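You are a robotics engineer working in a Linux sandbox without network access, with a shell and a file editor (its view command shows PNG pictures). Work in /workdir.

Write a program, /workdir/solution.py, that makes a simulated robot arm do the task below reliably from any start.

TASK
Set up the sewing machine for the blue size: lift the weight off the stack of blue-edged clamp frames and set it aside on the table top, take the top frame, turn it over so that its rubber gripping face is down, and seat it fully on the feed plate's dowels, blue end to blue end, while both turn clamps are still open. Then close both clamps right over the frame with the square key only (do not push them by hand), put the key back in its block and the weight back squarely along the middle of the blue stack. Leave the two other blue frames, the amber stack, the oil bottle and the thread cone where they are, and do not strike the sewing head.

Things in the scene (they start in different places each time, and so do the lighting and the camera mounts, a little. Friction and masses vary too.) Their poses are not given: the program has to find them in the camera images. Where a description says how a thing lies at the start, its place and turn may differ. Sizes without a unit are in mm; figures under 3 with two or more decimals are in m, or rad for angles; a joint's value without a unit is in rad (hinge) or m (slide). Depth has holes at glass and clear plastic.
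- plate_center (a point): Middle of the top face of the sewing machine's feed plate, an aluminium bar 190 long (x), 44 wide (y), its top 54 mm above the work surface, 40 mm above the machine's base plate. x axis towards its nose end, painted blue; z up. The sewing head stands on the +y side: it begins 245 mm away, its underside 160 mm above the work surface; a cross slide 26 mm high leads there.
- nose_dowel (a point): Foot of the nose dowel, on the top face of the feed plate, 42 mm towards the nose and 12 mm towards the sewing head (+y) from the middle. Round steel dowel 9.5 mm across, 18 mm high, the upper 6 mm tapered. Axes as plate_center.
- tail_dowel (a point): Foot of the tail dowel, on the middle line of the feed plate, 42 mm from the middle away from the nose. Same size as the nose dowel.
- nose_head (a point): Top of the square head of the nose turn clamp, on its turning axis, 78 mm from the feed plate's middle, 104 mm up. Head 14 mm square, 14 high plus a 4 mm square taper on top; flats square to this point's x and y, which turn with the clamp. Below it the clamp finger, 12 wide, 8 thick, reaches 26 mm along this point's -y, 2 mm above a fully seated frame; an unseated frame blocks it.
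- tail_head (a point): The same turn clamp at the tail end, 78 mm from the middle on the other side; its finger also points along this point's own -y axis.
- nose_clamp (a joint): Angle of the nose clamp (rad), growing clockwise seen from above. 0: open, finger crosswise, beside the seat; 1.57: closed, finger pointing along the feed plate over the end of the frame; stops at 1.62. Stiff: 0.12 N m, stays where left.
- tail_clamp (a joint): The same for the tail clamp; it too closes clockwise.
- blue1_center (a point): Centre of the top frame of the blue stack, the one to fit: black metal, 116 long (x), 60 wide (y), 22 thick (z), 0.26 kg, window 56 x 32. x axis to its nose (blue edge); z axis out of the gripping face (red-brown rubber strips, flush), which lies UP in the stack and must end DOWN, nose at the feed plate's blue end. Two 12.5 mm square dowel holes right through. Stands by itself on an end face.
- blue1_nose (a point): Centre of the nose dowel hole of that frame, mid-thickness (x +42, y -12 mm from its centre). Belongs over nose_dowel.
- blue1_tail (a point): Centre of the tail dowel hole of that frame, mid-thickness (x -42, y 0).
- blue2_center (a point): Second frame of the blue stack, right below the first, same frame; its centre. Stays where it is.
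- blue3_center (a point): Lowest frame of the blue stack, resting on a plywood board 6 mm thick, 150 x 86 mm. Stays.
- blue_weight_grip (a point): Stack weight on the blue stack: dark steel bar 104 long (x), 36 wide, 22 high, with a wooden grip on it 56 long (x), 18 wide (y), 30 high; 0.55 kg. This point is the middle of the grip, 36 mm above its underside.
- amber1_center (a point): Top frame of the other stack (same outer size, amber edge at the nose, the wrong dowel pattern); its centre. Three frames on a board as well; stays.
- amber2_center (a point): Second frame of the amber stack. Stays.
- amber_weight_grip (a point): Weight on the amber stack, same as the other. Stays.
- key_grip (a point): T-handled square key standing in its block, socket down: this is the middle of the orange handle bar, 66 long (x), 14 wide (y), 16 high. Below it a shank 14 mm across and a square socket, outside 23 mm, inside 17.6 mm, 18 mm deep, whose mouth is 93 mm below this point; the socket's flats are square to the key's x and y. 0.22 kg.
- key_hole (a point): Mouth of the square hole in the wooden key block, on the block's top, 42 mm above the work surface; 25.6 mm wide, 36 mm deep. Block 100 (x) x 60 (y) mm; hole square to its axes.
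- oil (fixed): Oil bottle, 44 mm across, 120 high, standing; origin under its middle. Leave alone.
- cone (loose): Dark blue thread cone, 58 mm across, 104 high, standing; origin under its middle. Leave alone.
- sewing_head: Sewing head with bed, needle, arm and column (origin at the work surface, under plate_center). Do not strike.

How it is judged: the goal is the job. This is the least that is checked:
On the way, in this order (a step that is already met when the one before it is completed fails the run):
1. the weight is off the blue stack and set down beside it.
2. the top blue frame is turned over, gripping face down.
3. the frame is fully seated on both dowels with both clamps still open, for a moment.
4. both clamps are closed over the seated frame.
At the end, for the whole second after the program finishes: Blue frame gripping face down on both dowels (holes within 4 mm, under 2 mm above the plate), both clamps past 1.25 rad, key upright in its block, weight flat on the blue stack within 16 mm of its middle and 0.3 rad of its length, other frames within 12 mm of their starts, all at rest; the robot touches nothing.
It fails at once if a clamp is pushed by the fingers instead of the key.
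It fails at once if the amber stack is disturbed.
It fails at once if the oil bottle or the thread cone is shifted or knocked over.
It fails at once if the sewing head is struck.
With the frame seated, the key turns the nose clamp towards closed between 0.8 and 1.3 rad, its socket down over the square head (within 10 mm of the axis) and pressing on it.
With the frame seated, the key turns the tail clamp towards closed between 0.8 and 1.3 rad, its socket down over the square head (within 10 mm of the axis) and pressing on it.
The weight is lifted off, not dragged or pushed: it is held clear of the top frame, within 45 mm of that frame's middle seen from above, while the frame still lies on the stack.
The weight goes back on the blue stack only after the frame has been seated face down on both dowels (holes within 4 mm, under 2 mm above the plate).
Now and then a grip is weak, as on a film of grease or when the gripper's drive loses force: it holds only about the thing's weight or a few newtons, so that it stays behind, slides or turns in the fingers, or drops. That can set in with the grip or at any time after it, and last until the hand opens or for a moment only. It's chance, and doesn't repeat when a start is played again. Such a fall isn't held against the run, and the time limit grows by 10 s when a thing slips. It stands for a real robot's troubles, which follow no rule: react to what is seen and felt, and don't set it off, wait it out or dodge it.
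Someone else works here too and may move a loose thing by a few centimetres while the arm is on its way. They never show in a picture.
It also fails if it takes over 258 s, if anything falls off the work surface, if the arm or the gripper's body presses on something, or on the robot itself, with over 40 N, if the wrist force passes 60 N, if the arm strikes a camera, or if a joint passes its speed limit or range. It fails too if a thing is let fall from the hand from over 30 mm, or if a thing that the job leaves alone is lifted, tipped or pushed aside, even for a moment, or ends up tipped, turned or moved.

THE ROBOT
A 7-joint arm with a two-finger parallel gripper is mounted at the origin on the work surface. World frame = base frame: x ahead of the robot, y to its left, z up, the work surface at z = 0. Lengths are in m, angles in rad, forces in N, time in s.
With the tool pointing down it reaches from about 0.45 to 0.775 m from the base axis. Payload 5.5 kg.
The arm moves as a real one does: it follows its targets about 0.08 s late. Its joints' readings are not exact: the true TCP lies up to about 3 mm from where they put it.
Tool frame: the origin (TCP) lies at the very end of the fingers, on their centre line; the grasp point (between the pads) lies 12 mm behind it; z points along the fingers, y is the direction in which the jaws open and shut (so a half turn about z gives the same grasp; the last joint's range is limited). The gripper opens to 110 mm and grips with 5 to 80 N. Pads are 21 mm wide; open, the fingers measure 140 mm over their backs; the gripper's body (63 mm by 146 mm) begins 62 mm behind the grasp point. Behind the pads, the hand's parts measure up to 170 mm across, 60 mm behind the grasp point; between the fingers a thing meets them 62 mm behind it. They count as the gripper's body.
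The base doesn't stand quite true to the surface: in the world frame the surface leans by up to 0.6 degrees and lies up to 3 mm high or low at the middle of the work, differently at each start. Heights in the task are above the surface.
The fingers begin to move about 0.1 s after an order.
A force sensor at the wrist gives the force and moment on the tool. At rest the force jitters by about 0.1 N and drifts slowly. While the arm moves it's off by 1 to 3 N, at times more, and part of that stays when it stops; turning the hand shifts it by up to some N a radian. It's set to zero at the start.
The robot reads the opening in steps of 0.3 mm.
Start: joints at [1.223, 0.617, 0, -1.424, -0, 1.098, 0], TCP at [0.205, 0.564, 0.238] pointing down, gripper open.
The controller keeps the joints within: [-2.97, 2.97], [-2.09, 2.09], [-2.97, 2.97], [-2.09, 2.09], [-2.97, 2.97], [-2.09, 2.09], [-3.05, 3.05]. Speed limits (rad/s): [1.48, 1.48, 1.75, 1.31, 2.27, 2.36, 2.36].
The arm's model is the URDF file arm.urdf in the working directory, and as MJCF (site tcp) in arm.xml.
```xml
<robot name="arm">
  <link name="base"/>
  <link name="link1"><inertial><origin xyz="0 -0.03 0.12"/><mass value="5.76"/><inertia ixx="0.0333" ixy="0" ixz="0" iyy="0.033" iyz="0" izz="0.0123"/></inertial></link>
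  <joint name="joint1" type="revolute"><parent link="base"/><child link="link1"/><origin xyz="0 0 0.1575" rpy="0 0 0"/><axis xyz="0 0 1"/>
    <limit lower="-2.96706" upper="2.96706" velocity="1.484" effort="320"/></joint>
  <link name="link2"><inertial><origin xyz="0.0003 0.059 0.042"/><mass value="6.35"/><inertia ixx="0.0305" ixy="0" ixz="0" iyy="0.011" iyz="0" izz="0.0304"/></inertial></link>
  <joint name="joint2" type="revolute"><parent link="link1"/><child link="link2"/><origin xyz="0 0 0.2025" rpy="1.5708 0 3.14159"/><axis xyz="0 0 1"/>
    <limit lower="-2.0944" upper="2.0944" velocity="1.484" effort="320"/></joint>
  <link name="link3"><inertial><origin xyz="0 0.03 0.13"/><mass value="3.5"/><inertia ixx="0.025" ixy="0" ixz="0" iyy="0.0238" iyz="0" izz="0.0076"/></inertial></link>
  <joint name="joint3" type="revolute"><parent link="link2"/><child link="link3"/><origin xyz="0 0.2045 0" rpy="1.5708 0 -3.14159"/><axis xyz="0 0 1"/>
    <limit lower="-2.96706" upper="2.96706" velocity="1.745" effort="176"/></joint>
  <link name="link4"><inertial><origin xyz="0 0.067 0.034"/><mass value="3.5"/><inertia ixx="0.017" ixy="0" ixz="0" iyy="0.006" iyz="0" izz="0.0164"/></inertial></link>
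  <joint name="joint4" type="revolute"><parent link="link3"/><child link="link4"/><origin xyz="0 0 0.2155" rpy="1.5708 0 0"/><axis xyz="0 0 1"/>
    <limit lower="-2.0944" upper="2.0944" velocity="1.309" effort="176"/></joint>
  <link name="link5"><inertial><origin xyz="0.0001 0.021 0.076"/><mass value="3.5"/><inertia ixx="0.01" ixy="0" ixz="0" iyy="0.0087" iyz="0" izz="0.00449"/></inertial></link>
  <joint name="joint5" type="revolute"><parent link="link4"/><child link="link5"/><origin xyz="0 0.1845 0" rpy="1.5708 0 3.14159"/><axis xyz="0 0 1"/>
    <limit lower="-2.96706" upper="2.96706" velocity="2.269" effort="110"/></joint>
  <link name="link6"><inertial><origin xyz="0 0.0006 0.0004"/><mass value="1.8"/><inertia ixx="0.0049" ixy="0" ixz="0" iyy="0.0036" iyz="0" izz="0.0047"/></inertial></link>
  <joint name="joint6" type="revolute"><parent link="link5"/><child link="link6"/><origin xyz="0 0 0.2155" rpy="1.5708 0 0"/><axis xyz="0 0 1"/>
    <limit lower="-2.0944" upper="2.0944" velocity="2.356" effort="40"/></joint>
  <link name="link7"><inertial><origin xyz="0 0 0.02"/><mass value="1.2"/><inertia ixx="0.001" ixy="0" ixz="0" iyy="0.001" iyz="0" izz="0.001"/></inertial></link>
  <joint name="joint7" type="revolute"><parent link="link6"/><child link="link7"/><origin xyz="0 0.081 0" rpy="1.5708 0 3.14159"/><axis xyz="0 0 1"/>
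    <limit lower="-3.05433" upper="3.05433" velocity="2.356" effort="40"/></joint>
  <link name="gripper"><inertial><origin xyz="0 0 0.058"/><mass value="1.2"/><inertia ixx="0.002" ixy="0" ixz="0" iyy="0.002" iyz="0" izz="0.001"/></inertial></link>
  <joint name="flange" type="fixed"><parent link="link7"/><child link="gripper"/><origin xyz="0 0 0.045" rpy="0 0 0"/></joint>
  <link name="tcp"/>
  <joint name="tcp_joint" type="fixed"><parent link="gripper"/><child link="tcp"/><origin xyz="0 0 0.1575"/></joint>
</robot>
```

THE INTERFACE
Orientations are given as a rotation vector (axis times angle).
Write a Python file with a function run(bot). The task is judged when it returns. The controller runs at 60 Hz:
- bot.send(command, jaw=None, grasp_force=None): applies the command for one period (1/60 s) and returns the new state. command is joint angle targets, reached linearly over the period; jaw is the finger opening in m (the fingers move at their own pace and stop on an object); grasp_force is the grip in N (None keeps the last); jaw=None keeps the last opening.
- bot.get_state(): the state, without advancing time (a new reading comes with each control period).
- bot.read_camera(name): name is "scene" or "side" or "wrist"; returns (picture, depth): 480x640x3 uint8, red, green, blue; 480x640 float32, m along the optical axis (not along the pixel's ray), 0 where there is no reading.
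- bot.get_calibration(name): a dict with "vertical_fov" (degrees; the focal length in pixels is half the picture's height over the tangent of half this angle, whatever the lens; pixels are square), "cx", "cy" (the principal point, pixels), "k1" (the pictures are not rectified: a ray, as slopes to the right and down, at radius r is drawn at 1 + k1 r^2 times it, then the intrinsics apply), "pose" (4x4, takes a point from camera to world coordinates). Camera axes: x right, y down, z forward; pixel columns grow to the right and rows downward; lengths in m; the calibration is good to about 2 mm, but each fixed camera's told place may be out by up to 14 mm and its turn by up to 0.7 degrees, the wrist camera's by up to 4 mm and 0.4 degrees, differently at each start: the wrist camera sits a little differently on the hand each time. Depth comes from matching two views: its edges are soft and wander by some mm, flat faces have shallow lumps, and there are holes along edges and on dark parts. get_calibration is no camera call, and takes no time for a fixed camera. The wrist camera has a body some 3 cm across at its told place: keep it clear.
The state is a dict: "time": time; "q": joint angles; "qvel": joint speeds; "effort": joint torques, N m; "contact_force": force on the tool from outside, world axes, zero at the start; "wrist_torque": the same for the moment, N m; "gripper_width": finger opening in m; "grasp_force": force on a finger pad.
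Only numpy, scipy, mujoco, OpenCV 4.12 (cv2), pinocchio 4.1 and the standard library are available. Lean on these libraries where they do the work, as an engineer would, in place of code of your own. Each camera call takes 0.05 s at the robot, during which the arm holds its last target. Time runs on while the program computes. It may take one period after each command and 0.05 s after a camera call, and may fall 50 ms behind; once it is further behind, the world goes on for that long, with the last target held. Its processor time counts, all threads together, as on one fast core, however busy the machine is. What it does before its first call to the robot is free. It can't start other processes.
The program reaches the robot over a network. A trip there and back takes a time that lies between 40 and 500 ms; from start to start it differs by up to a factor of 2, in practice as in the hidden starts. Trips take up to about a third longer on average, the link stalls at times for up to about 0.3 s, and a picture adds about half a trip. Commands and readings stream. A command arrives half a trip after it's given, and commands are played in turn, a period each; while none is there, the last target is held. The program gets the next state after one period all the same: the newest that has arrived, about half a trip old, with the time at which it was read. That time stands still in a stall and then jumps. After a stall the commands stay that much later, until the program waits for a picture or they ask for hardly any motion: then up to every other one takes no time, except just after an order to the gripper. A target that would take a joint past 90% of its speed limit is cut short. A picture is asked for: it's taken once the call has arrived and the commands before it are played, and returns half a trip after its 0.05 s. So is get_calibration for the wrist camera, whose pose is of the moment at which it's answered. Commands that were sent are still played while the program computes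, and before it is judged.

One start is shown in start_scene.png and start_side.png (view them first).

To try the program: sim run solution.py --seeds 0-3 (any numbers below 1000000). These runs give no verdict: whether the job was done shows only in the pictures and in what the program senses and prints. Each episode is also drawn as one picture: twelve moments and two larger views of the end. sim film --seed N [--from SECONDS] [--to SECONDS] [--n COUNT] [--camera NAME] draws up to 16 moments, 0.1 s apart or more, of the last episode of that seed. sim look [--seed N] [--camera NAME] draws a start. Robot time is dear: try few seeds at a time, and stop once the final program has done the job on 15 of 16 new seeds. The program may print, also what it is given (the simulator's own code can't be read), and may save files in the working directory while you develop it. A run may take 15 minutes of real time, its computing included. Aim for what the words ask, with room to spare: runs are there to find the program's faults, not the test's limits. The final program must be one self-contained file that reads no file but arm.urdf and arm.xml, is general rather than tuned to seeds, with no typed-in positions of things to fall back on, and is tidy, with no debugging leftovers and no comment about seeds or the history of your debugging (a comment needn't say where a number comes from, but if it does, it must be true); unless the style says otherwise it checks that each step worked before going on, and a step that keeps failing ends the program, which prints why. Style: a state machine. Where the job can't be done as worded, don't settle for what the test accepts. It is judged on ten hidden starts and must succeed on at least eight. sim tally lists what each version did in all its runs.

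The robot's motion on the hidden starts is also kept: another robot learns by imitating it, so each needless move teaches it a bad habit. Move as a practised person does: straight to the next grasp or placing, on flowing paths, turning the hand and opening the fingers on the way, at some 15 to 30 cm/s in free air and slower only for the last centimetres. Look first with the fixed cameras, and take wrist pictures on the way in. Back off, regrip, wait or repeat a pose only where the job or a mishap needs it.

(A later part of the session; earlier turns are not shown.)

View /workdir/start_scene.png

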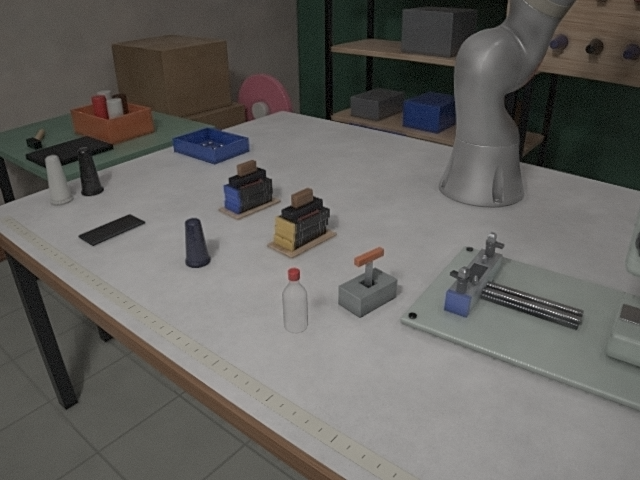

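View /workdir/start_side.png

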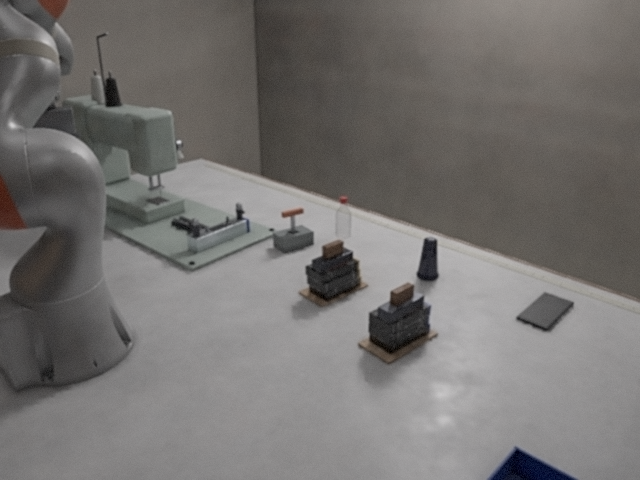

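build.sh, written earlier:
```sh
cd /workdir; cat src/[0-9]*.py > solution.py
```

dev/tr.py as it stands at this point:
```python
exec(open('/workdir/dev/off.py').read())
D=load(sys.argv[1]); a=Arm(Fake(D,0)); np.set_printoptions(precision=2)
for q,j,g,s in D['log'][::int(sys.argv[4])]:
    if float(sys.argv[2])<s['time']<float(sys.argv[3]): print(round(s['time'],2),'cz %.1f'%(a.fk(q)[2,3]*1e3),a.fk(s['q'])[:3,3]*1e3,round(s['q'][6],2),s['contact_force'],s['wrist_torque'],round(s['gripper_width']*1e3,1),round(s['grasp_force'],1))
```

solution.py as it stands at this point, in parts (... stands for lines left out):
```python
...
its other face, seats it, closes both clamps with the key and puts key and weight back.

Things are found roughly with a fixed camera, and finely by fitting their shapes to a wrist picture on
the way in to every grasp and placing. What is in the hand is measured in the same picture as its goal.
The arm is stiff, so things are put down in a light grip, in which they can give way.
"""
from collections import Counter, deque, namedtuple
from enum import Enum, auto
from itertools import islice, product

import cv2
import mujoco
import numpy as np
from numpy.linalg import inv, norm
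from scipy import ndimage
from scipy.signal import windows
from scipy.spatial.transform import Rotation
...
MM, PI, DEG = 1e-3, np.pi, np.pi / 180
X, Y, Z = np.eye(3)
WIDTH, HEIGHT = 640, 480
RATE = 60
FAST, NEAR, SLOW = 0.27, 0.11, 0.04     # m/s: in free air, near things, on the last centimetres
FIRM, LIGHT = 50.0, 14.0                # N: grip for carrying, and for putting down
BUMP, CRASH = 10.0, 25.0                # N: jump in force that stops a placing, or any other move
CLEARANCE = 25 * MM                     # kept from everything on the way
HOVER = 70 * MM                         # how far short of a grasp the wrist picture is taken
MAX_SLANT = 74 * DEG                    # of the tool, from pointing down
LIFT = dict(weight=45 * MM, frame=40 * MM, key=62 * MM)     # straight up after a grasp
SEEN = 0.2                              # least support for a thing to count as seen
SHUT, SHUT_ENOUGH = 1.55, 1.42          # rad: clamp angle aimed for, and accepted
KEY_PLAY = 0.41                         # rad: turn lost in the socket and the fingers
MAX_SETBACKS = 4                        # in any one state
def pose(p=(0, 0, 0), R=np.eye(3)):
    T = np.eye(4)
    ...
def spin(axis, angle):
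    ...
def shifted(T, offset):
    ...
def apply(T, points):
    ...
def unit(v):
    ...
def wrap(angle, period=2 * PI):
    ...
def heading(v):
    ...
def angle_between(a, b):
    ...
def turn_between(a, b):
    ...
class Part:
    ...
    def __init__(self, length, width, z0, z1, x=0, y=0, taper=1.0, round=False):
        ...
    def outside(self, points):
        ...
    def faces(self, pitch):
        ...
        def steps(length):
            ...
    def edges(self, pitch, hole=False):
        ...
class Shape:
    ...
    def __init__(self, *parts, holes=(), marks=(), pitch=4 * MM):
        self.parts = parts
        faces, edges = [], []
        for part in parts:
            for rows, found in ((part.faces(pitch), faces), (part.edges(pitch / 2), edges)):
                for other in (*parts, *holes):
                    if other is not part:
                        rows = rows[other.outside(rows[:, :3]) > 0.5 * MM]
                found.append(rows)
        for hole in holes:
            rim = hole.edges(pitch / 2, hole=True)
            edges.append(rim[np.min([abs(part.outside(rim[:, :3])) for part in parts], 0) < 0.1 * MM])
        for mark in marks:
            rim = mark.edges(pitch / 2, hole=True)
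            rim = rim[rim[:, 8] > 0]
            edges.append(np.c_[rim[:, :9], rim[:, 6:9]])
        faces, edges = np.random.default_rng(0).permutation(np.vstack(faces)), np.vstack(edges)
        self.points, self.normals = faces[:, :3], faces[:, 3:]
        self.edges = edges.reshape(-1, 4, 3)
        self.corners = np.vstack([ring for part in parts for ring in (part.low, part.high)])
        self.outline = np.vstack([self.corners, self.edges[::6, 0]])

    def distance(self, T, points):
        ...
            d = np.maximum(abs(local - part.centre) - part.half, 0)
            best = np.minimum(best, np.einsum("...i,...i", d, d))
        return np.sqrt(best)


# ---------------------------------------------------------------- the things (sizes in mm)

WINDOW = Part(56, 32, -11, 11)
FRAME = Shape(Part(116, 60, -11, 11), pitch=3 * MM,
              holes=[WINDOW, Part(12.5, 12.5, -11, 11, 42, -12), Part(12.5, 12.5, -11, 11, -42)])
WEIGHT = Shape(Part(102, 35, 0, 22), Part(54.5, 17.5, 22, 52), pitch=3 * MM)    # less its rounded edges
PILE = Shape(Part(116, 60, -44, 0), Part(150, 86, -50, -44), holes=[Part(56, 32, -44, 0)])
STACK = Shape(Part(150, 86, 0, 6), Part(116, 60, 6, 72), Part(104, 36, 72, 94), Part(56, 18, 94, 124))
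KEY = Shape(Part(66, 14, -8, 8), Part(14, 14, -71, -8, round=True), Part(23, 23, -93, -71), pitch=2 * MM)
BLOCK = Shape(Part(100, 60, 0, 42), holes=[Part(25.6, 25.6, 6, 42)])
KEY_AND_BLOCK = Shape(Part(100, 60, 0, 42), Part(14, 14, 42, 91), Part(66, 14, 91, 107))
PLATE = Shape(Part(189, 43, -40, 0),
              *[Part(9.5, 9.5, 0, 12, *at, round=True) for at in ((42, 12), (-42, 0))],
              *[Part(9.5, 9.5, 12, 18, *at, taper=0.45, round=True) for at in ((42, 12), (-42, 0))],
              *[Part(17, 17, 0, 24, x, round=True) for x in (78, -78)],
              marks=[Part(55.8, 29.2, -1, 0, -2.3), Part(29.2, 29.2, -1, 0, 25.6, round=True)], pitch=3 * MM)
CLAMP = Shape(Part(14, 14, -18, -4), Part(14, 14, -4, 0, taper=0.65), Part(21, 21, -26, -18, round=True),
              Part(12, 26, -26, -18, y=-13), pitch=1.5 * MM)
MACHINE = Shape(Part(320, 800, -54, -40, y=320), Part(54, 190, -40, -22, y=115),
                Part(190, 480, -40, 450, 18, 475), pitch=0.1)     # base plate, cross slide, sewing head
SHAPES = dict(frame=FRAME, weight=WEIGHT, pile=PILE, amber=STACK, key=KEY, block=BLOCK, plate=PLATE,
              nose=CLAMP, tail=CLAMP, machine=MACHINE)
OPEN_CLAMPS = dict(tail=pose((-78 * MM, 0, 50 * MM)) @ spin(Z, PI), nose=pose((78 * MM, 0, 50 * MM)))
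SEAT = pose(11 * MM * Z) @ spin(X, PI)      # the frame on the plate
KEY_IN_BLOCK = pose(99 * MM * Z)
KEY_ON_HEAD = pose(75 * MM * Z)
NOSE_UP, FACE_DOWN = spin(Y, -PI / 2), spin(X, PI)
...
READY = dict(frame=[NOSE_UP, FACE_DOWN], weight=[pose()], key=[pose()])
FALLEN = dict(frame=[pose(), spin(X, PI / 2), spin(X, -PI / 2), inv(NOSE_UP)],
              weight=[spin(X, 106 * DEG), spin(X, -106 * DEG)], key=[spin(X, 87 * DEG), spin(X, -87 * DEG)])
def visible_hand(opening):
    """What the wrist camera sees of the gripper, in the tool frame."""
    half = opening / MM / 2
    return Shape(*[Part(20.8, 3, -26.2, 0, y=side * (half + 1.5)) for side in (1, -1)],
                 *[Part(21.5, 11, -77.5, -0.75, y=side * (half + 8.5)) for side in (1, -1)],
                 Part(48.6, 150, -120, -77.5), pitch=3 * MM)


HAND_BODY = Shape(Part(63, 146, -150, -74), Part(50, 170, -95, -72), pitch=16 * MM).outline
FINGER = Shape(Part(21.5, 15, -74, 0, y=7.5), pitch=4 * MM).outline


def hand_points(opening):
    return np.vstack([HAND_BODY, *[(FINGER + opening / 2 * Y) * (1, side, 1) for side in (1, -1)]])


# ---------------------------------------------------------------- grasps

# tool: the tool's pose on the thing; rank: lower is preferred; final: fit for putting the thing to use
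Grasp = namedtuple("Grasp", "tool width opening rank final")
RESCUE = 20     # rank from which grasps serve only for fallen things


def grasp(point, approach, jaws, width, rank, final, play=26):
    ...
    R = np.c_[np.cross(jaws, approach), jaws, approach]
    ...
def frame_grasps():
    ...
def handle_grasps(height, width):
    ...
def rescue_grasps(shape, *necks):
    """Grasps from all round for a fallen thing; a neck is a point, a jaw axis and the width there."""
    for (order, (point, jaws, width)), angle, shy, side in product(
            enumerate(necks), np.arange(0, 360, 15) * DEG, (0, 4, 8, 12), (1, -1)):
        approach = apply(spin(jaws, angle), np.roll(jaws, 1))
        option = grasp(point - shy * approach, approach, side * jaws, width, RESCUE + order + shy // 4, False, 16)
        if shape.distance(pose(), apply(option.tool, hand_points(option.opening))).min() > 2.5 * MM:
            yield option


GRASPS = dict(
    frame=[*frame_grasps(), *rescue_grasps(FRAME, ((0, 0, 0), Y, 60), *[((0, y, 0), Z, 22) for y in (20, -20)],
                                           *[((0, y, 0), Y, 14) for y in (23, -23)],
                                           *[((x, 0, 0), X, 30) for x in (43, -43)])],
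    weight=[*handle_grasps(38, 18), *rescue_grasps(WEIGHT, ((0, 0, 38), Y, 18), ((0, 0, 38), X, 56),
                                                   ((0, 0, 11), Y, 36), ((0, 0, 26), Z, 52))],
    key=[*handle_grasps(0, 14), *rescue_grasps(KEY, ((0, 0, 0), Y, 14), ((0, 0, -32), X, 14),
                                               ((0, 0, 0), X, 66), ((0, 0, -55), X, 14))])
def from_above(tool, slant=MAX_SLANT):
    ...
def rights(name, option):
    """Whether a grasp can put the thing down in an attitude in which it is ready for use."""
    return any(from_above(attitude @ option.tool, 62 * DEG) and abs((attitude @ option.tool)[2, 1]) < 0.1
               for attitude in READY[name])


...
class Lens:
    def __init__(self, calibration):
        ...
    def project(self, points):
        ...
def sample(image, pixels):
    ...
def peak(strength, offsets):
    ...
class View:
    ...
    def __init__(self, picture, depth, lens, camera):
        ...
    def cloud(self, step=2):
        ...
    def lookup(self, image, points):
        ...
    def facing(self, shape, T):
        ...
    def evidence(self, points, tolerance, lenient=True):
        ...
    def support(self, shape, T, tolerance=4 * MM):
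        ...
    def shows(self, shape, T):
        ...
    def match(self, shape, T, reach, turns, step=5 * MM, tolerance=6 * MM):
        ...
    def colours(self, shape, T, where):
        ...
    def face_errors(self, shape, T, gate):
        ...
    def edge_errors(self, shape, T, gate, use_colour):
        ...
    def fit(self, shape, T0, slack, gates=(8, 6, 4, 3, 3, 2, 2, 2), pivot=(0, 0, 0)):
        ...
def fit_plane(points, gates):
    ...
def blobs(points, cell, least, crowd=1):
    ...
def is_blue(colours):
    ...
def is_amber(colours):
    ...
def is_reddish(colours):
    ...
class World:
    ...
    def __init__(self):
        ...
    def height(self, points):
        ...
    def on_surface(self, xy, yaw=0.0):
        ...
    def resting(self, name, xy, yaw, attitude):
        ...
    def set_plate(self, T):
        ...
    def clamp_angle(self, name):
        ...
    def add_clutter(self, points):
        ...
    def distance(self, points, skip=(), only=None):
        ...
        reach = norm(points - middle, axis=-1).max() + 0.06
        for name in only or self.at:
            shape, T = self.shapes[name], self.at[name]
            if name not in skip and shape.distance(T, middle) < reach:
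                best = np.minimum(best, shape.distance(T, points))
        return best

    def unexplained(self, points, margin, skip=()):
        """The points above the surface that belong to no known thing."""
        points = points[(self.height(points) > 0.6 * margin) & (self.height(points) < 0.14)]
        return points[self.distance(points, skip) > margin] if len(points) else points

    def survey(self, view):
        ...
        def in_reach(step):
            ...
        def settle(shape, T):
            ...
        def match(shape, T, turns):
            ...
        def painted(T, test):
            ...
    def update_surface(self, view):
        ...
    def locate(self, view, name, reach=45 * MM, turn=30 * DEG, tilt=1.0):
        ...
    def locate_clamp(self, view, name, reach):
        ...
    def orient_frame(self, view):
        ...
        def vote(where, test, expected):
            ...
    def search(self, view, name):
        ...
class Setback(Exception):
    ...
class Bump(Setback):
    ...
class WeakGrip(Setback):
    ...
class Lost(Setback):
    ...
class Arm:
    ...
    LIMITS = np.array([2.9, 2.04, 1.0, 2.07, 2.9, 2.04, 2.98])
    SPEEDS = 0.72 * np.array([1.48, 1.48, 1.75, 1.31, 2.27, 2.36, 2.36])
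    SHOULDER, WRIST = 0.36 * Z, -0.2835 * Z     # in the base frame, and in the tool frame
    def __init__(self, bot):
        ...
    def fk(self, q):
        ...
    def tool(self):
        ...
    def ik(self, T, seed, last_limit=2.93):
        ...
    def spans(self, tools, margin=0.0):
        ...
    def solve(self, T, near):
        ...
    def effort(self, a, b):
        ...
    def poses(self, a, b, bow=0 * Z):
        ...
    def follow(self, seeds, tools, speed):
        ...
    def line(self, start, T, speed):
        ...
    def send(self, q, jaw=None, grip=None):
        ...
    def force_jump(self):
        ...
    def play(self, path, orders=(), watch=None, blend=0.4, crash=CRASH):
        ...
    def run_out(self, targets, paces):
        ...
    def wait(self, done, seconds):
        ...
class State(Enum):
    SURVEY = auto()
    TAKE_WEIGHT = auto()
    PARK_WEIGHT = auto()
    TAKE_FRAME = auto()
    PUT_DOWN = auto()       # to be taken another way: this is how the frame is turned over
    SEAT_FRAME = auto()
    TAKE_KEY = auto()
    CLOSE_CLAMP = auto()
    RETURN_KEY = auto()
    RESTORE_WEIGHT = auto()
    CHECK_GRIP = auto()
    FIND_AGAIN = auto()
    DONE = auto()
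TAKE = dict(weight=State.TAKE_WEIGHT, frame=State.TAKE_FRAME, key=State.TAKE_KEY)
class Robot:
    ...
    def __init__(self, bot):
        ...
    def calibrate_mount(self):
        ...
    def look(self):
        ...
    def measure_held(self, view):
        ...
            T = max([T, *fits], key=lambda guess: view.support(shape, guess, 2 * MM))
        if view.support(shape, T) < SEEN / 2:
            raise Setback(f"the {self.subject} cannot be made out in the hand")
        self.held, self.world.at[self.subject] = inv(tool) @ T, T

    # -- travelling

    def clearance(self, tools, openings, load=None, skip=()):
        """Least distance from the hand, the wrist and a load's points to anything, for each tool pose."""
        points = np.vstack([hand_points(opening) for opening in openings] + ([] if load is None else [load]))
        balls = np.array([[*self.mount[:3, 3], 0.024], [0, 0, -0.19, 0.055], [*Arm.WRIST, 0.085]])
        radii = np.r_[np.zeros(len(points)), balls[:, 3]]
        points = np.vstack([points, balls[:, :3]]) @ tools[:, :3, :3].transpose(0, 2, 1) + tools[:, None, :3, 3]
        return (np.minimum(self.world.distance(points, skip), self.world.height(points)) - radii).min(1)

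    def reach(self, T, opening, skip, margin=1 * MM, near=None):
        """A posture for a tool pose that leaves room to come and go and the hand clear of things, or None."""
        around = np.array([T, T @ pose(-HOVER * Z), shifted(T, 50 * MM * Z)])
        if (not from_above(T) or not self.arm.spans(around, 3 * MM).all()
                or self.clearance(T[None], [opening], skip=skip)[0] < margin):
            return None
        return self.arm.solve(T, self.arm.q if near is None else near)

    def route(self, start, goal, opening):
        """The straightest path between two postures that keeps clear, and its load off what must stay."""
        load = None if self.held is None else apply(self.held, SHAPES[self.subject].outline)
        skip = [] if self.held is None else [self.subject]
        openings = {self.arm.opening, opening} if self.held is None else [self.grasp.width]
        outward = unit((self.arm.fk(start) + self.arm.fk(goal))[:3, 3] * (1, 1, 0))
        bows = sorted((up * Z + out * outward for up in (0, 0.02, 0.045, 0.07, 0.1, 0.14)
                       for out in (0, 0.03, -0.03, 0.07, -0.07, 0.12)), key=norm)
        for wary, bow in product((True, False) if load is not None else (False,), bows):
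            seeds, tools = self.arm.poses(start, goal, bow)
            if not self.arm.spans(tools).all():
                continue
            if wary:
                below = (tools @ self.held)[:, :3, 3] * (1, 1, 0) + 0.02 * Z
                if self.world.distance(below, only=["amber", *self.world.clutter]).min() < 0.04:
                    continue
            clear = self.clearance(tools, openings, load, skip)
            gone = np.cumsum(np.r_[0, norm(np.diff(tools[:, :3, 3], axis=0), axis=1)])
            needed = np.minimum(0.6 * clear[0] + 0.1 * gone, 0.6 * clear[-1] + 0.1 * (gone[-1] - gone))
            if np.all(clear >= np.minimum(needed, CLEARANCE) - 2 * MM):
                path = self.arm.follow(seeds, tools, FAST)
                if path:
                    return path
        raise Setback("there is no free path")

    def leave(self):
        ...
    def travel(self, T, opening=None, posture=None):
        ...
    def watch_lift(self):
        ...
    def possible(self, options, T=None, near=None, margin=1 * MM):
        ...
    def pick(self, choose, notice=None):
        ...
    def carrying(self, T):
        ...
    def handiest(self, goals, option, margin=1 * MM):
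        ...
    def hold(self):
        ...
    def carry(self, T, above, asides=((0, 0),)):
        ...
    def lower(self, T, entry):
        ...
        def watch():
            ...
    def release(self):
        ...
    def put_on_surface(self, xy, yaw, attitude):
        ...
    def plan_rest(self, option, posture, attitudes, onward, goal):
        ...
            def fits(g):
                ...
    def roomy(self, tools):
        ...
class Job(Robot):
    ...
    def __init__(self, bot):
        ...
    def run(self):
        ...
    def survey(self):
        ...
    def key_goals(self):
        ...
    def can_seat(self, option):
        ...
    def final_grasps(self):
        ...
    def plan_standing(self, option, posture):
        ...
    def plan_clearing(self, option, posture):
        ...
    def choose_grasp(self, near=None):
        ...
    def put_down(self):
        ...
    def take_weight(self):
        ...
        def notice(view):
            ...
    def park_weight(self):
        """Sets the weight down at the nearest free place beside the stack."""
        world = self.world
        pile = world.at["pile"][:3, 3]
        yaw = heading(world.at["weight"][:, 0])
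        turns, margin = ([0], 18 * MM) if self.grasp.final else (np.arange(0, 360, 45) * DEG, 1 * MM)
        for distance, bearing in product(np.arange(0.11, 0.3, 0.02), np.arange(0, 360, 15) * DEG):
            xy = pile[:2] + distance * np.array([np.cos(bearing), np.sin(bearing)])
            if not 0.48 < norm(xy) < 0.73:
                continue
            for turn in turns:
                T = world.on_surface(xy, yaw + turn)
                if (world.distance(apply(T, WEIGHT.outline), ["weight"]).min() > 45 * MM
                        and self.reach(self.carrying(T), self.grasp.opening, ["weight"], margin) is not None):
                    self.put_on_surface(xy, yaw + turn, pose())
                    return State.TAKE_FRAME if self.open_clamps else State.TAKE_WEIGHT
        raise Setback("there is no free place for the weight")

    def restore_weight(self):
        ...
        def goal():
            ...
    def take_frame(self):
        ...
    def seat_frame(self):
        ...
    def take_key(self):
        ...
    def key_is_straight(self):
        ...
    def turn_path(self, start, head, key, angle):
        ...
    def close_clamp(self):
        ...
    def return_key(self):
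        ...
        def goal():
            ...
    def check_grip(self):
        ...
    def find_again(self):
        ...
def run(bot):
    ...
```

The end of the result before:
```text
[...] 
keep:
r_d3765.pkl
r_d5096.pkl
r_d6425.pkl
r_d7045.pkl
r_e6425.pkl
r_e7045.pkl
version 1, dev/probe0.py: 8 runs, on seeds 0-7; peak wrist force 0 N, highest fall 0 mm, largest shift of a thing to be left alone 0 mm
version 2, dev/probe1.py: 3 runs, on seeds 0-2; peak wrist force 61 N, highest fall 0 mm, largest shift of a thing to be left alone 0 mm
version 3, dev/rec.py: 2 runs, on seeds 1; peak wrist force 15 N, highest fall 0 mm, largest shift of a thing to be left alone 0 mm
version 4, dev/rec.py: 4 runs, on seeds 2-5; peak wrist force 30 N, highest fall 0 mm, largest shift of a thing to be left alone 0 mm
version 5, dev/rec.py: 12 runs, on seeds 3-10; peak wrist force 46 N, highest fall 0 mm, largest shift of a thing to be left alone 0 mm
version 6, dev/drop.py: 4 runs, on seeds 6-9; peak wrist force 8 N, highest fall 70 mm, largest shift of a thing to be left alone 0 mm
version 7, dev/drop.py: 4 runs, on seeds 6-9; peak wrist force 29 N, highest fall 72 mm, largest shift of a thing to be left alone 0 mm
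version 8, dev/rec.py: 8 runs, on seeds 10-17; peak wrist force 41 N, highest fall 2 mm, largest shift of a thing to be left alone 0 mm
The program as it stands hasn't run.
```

```bash
cd /workdir && cp -r src src_bak1 && python3 - <<'E'
exec(open('/workdir/dev/ed.py').read())
sub('00','from enum import Enum, auto\n','from enum import Enum, auto\nfrom functools import lru_cache\n')
sub('10','        self.parts = parts\n','        self.parts, self.holes = parts, holes\n')
sub('10','self.outline = np.vstack([self.corners, self.edges[::6, 0]])',
 'self.outline = np.vstack([self.corners, self.edges[::max(1, round(24 * MM / pitch)), 0]])')
between('20','HAND_BODY = ','# ---------------------------------------------------------------- grasps','''@lru_cache
def whole_hand(opening):
    """The room that the gripper takes up, in the tool frame."""
    return Shape(Part(63, 146, -150, -74), Part(50, 170, -95, -72),
                 *[Part(21.5, 15, -74, 0, y=side * (opening / MM / 2 + 7.5)) for side in (1, -1)], pitch=24 * MM)


''')
sub('20','''        if shape.distance(pose(), apply(option.tool, hand_points(option.opening))).min() > 2.5 * MM:
            yield option''','''        points = apply(option.tool, whole_hand(option.opening).outline)
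        in_holes = [(hole.half - abs(points - hole.centre))[:, :2].min(1) for hole in shape.holes]
        room = np.max([shape.distance(pose(), points), *in_holes], axis=0).min()
        if min(room, whole_hand(option.opening).distance(option.tool, shape.outline).min()) > 2.5 * MM:
            yield option''')
sub('20','''    return any(from_above(attitude @ option.tool, 62 * DEG) and abs((attitude @ option.tool)[2, 1]) < 0.1
               for attitude in READY[name])''','''    slant = MAX_SLANT if option.rank < RESCUE else 62 * DEG
    return any(from_above(attitude @ option.tool, slant) and abs((attitude @ option.tool)[2, 1]) < 0.1
               for attitude in READY[name])''')
sub('20','''WINDOW = Part(56, 32, -11, 11)
FRAME = Shape(Part(116, 60, -11, 11), pitch=3 * MM,
              holes=[WINDOW, Part''','''FRAME = Shape(Part(116, 60, -11, 11), pitch=3 * MM,
              holes=[Part(56, 32, -11, 11), Part''')
sub('40','''    def unexplained(self''','''    def corners(self, skip=()):
        return np.vstack([np.zeros((0, 3))] + [apply(T, self.shapes[name].corners)
                                               for name, T in self.at.items() if name not in skip])

    def unexplained(self''')
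between('60','    def clearance(self','    def reach(self','''    def clearance(self, tools, openings, loaded=False, skip=()):
        """Least distance from the hand, the wrist and the load to anything, for each tool pose."""
        world, origins, turns = self.world, tools[:, None, :3, 3], tools[:, :3, :3]
        bodies = [(whole_hand(opening), pose()) for opening in openings]
        if loaded:
            bodies.append((SHAPES[self.subject], self.held))
        balls = np.array([[*self.mount[:3, 3], 0.024], [0, 0, -0.19, 0.055], [*Arm.WRIST, 0.085]])
        points = np.vstack([apply(T, shape.outline) for shape, T in bodies] + [balls[:, :3]])
        radii = np.r_[np.zeros(len(points) - len(balls)), balls[:, 3]]
        points = points @ turns.transpose(0, 2, 1) + origins
        best = (np.minimum(world.distance(points, skip), world.height(points)) - radii).min(1)
        corners = world.corners(skip)
        corners = (corners[norm(corners - origins, axis=2).min(0) < 0.2] - origins) @ turns
        return np.min([best] + [shape.distance(T, corners).min(1, initial=1) for shape, T in bodies], axis=0)

''')
sub('60','''        load = None if self.held is None else apply(self.held, SHAPES[self.subject].outline)
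        skip = [] if self.held is None else [self.subject]
        openings = {self.arm.opening, opening} if self.held is None else [self.grasp.width]''','''        loaded = self.held is not None
        skip, openings = ([self.subject], [self.grasp.width]) if loaded else ([], {self.arm.opening, opening})''')
sub('60','product((True, False) if load is not None else (False,), bows)','product((True, False) if loaded else (False,), bows)')
sub('60','self.clearance(tools, openings, load, skip)','self.clearance(tools, openings, loaded, skip)')
sub('60','([0], 18 * MM) if self.grasp.final','([0], 30 * MM) if self.grasp.final')
E
bash dev/build.sh; python3 - <<'E'
exec(open('/workdir/dev/off.py').read())
print({k:len(v) for k,v in GRASPS.items()}, len(whole_hand(.04).outline), {k:len(s.outline) for k,s in SHAPES.items()})
print(Counter(g.rank for g in GRASPS['frame']))
E
cat data/r_8008.txt; cat data/r_5330.txt | tail -30
```

```text
{'frame': 636, 'weight': 562, 'key': 592} 222 {'frame': 119, 'weight': 91, 'pile': 168, 'amber': 215, 'key': 186, 'block': 84, 'plate': 434, 'nose': 89, 'tail': 89, 'machine': 186}
Counter({23: 132, 24: 108, 22: 100, 25: 80, 21: 68, 26: 48, 20: 36, 27: 28, 28: 8, 29: 4, 6: 2, 7: 2, 8: 2, 0: 2, 1: 2, 2: 2, 3: 2, 4: 2, 5: 2, 9: 2, 10: 2, 11: 2})
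   0.0 == SURVEY
   0.0 == TAKE_WEIGHT
   4.7   locate frame True [-2.1  7.8 -2.1 -0.1 -0.3 -1.8] on 0.48 thr 0.00 44ms 
   4.7   locate amber True [-2.6  6.6  0.9  0.2 -0.5 -1.4] on 0.58 thr 0.01 59ms 
   4.7   locate weight True [ 0.1  5.3 -2.3 -0.  -0.1  1.5] on 0.79 thr 0.00 47ms 
   6.6 == PARK_WEIGHT
   8.1   held [ 0.3  0.  -0.2 -0.  -0.5 -0. ] on 0.58 thr 0.00 16ms
   9.2   lower dF max [0.8 0.7 2.6] end [ 0.1 -0.2 -0.2]
   9.5 == TAKE_FRAME
  11.4   locate frame True [-0.9  0.3 -0.5 -0.1 -0.2  0.1] on 0.97 thr 0.00 51ms 
  13.0 == PUT_DOWN
  14.9   held [ 0.1  0.1 -0.2 -0.  -0.  -0. ] on 0.65 thr 0.00 28ms
  16.2   lower dF max [0.6 0.6 2.2] end [-0.1 -0.1 -0.3]
  16.5 == TAKE_FRAME
  16.5    choose_grasp 112ms
  17.6   locate frame True [-0.3 -0.1  0.6  0.   0.  -0.1] on 0.98 thr 0.00 44ms 
  19.3 == PUT_DOWN
  21.4   held [ 0.2  0.1 -0.5 -0.   0.3  0. ] on 0.61 thr 0.00 16ms
  22.6   lower dF max [0.5 0.6 2. ] end [ 0.1 -0.1 -0.3]
  22.9 == TAKE_FRAME
  25.3   locate frame True [-1.  -0.4 -1.7 -3.7 -0.2 -0.3] on 0.91 thr 0.00 54ms 
  26.9 == SEAT_FRAME
  29.3   held [ 0.8 -0.   0.9  0.3 -1.2 -0.2] on 0.62 thr 0.00 20ms
  29.3   locate plate True [ 8.  10.  -3.6 -0.  -0.3  0.4] on 0.36 thr 0.03 40ms 
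  31.8 == SEAT_FRAME
  32.4   held [-1.4  0.8 -1.4  0.1 -2.1 -0.1] on 0.29 thr 0.00 20ms
  32.4   locate plate True [-7.6 -0.8 -0.2 -0.  -0.1 -0.2] on 0.43 thr 0.00 40ms 
  34.2   lower dF max [ 3.2 13.2 21.9] end [-2.3 -9.8  0.3]
  34.5   locate frame True [ 1.1  0.1  0.9  0.3 -0.  -0.1] on 0.63 thr 0.00 28ms 
  34.5 == TAKE_KEY
  36.6   locate block True [ 0.   9.5 -3.9  0.1 -0.3 -0.1] on 0.80 thr 0.00 44ms 
  36.6   locate key True [-1.2  9.1 -4.3 -0.  -0.  -1.5] on 0.41 thr 0.00 49ms 
  38.4 == CLOSE_CLAMP
  40.6   held [0.4 0.1 0.1 0.1 0.1 0. ] on 0.47 thr 0.00 26ms
  40.6   locate tail True [ 0.4 -1.5 -0.2 -0.2 -0.1 -4.5] on 0.71 thr 0.00 22ms ang 0.08
  42.1   lower dF max [0.8 2.  1.2] end [ 0.1  0.4 -0.3]
  44.0   held [ 0.  -0.1  0.1  0.3  0.1 -0. ] on 0.50 thr 0.00 40ms
  44.2   locate tail True [  0.   -0.1  -0.2   0.1   0.3 -84. ] on 0.22 thr 0.00 21ms ang 1.54
  44.2 == CLOSE_CLAMP
  46.0   held [-0.2 -0.  -0.1 -0.2 -0.2 -0. ] on 0.46 thr 0.00 27ms
  46.0   locate nose True [  1.4  -0.2  -0.1   0.2   0.1 -14.6] on 0.80 thr 0.00 28ms ang 0.25
  47.6   lower dF max [1.5 1.1 1.3] end [0.2 0.7 0. ]
  49.4   held [ 0.4  0.1 -0.   0.1  0.7 -0. ] on 0.53 thr 0.00 20ms
  49.6   locate nose True [  0.   -0.1  -0.3  -0.2  -0.3 -73.3] on 0.25 thr 0.00 18ms ang 1.53
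  49.6 == RETURN_KEY
  51.4   held [-0.5 -0.1 -0.1 -0.1 -0.6 -0. ] on 0.47 thr 0.00 20ms
  51.4   locate block True [-0.  -0.4  0.1 -0.  -0.1  0.2] on 0.94 thr 0.00 36ms 
  53.2   lower dF max [0.3 1.1 0.9] end [-0.3 -0.7 -0.9]
  53.5   locate key True [ 1.7  0.2 -0.5  0.4  0.5 -0.2] on 0.36 thr 0.00 16ms 
  53.5 == TAKE_WEIGHT
  55.5   locate pile True [ 2.   2.4 -0.1  0.  -0.3  3.6] on 0.66 thr 0.10 32ms 
  55.5   locate weight True [-0.5  0.1 -0.4  0.   0.1 -0.1] on 0.78 thr 0.00 32ms 
  57.2 == RESTORE_WEIGHT
  58.4   held [ 0.2  0.  -0.1 -0.  -0.1  0. ] on 0.56 thr 0.00 12ms
  58.4   locate pile True [ 0.2  0.1  0.5  0.3 -0.2  0.1] on 0.41 thr 0.01 40ms 
  59.6   lower dF max [1.3 2.6 1.4] end [-0.1  0.  -0.2]
  60.0   locate weight True [-0.7  0.3 -0.7 -0.   0.3 -0.1] on 0.69 thr 0.00 28ms 
low grip: []
  29.1   locate block True [12.5 12.6 -0.9  0.2 -0.3 -0.9] on 0.76 thr 0.00 44ms 
  29.1   locate key True [11.6 12.  -1.3 -0.   0.  -0.8] on 0.41 thr 0.00 40ms 
  30.9 == CLOSE_CLAMP
  33.2   held [-0.1  0.4  0.4  0.1 -0.  -0.1] on 0.47 thr 0.00 20ms
  33.2   locate tail True [-0.2 -0.4  0.1 -0.1 -0.1 -4.9] on 0.76 thr 0.00 28ms ang 0.09
  34.6   lower dF max [0.9 2.3 1.5] end [0.1 0.2 0.9]
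  36.6   held [ 0.1 -0.1 -0.  -0.2  0.1 -0. ] on 0.47 thr 0.00 28ms
  37.0   locate tail True [  0.   -0.1  -0.6   0.    0.1 -84.4] on 0.27 thr 0.00 22ms ang 1.56
  37.0 == CLOSE_CLAMP
  38.8   held [ 0.1  0.1 -0.1  0.  -0.   0.1] on 0.45 thr 0.00 22ms
  38.8   locate nose True [  1.   -1.1  -0.3   0.1   0.  -17.9] on 0.84 thr 0.00 56ms ang 0.31
  40.3   lower dF max [ 2.7  2.4 30.1] end [-1.4 -2.4 29.6]
  42.1   held [-0.   0.  -0.3  0.3  0.7  0. ] on 0.50 thr 0.00 24ms
  42.4   locate nose True [ -0.   -0.   -0.8  -0.   -0.1 -68.3] on 0.21 thr 0.00 15ms ang 1.50
  42.4 == RETURN_KEY
  44.4   held [ 0.  -0.1 -0.  -0.2 -0.5 -0. ] on 0.47 thr 0.00 20ms
  44.4   locate block True [ 0.2 -0.3  0.1  0.  -0.  -0.2] on 0.95 thr 0.00 39ms 
  46.2   lower dF max [1.9 0.6 0.7] end [-1.6 -0.2 -0.2]
  46.5   locate key True [ 0.3  0.1 -0.3 -0.4  0.3 -0.2] on 0.38 thr 0.00 28ms 
  46.5 == TAKE_WEIGHT
  48.6   locate pile False [0. 0. 0. 0. 0. 0.] on 0.09 thr 0.00 51ms 
  48.6   locate weight True [ 1.1  0.6  0.1  0.1 -0.1 -0.1] on 0.85 thr 0.00 50ms 
  50.2 == RESTORE_WEIGHT
  50.2    route 155ms
  50.6 == CHECK_GRIP
  50.6   held [-1.4 -0.2 -2.2  0.1  0.4  0. ] on 0.57 thr 0.00 20ms
  51.1 == TAKE_WEIGHT
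  52.1   locate pile False [0. 0. 0. 0. 0. 0.] on 0.09 thr 0.00 46ms 
  52.1   locate weight True [ 0.8  0.1 -0.2  0.1 -0.2 -0.1] on 0.85 thr 0.00 49ms 
low grip: [(38.2, 28), (38.3, 27), (38.4, 27), (38.5, 27), (38.6, 27), (38.7, 27), (38.8, 27), (39.0, 27), (39.1, 27), (39.2, 27), (39.3, 27), (39.4, 27), (50.4, 24), (50.5, 20), (50.6, 20)]
```

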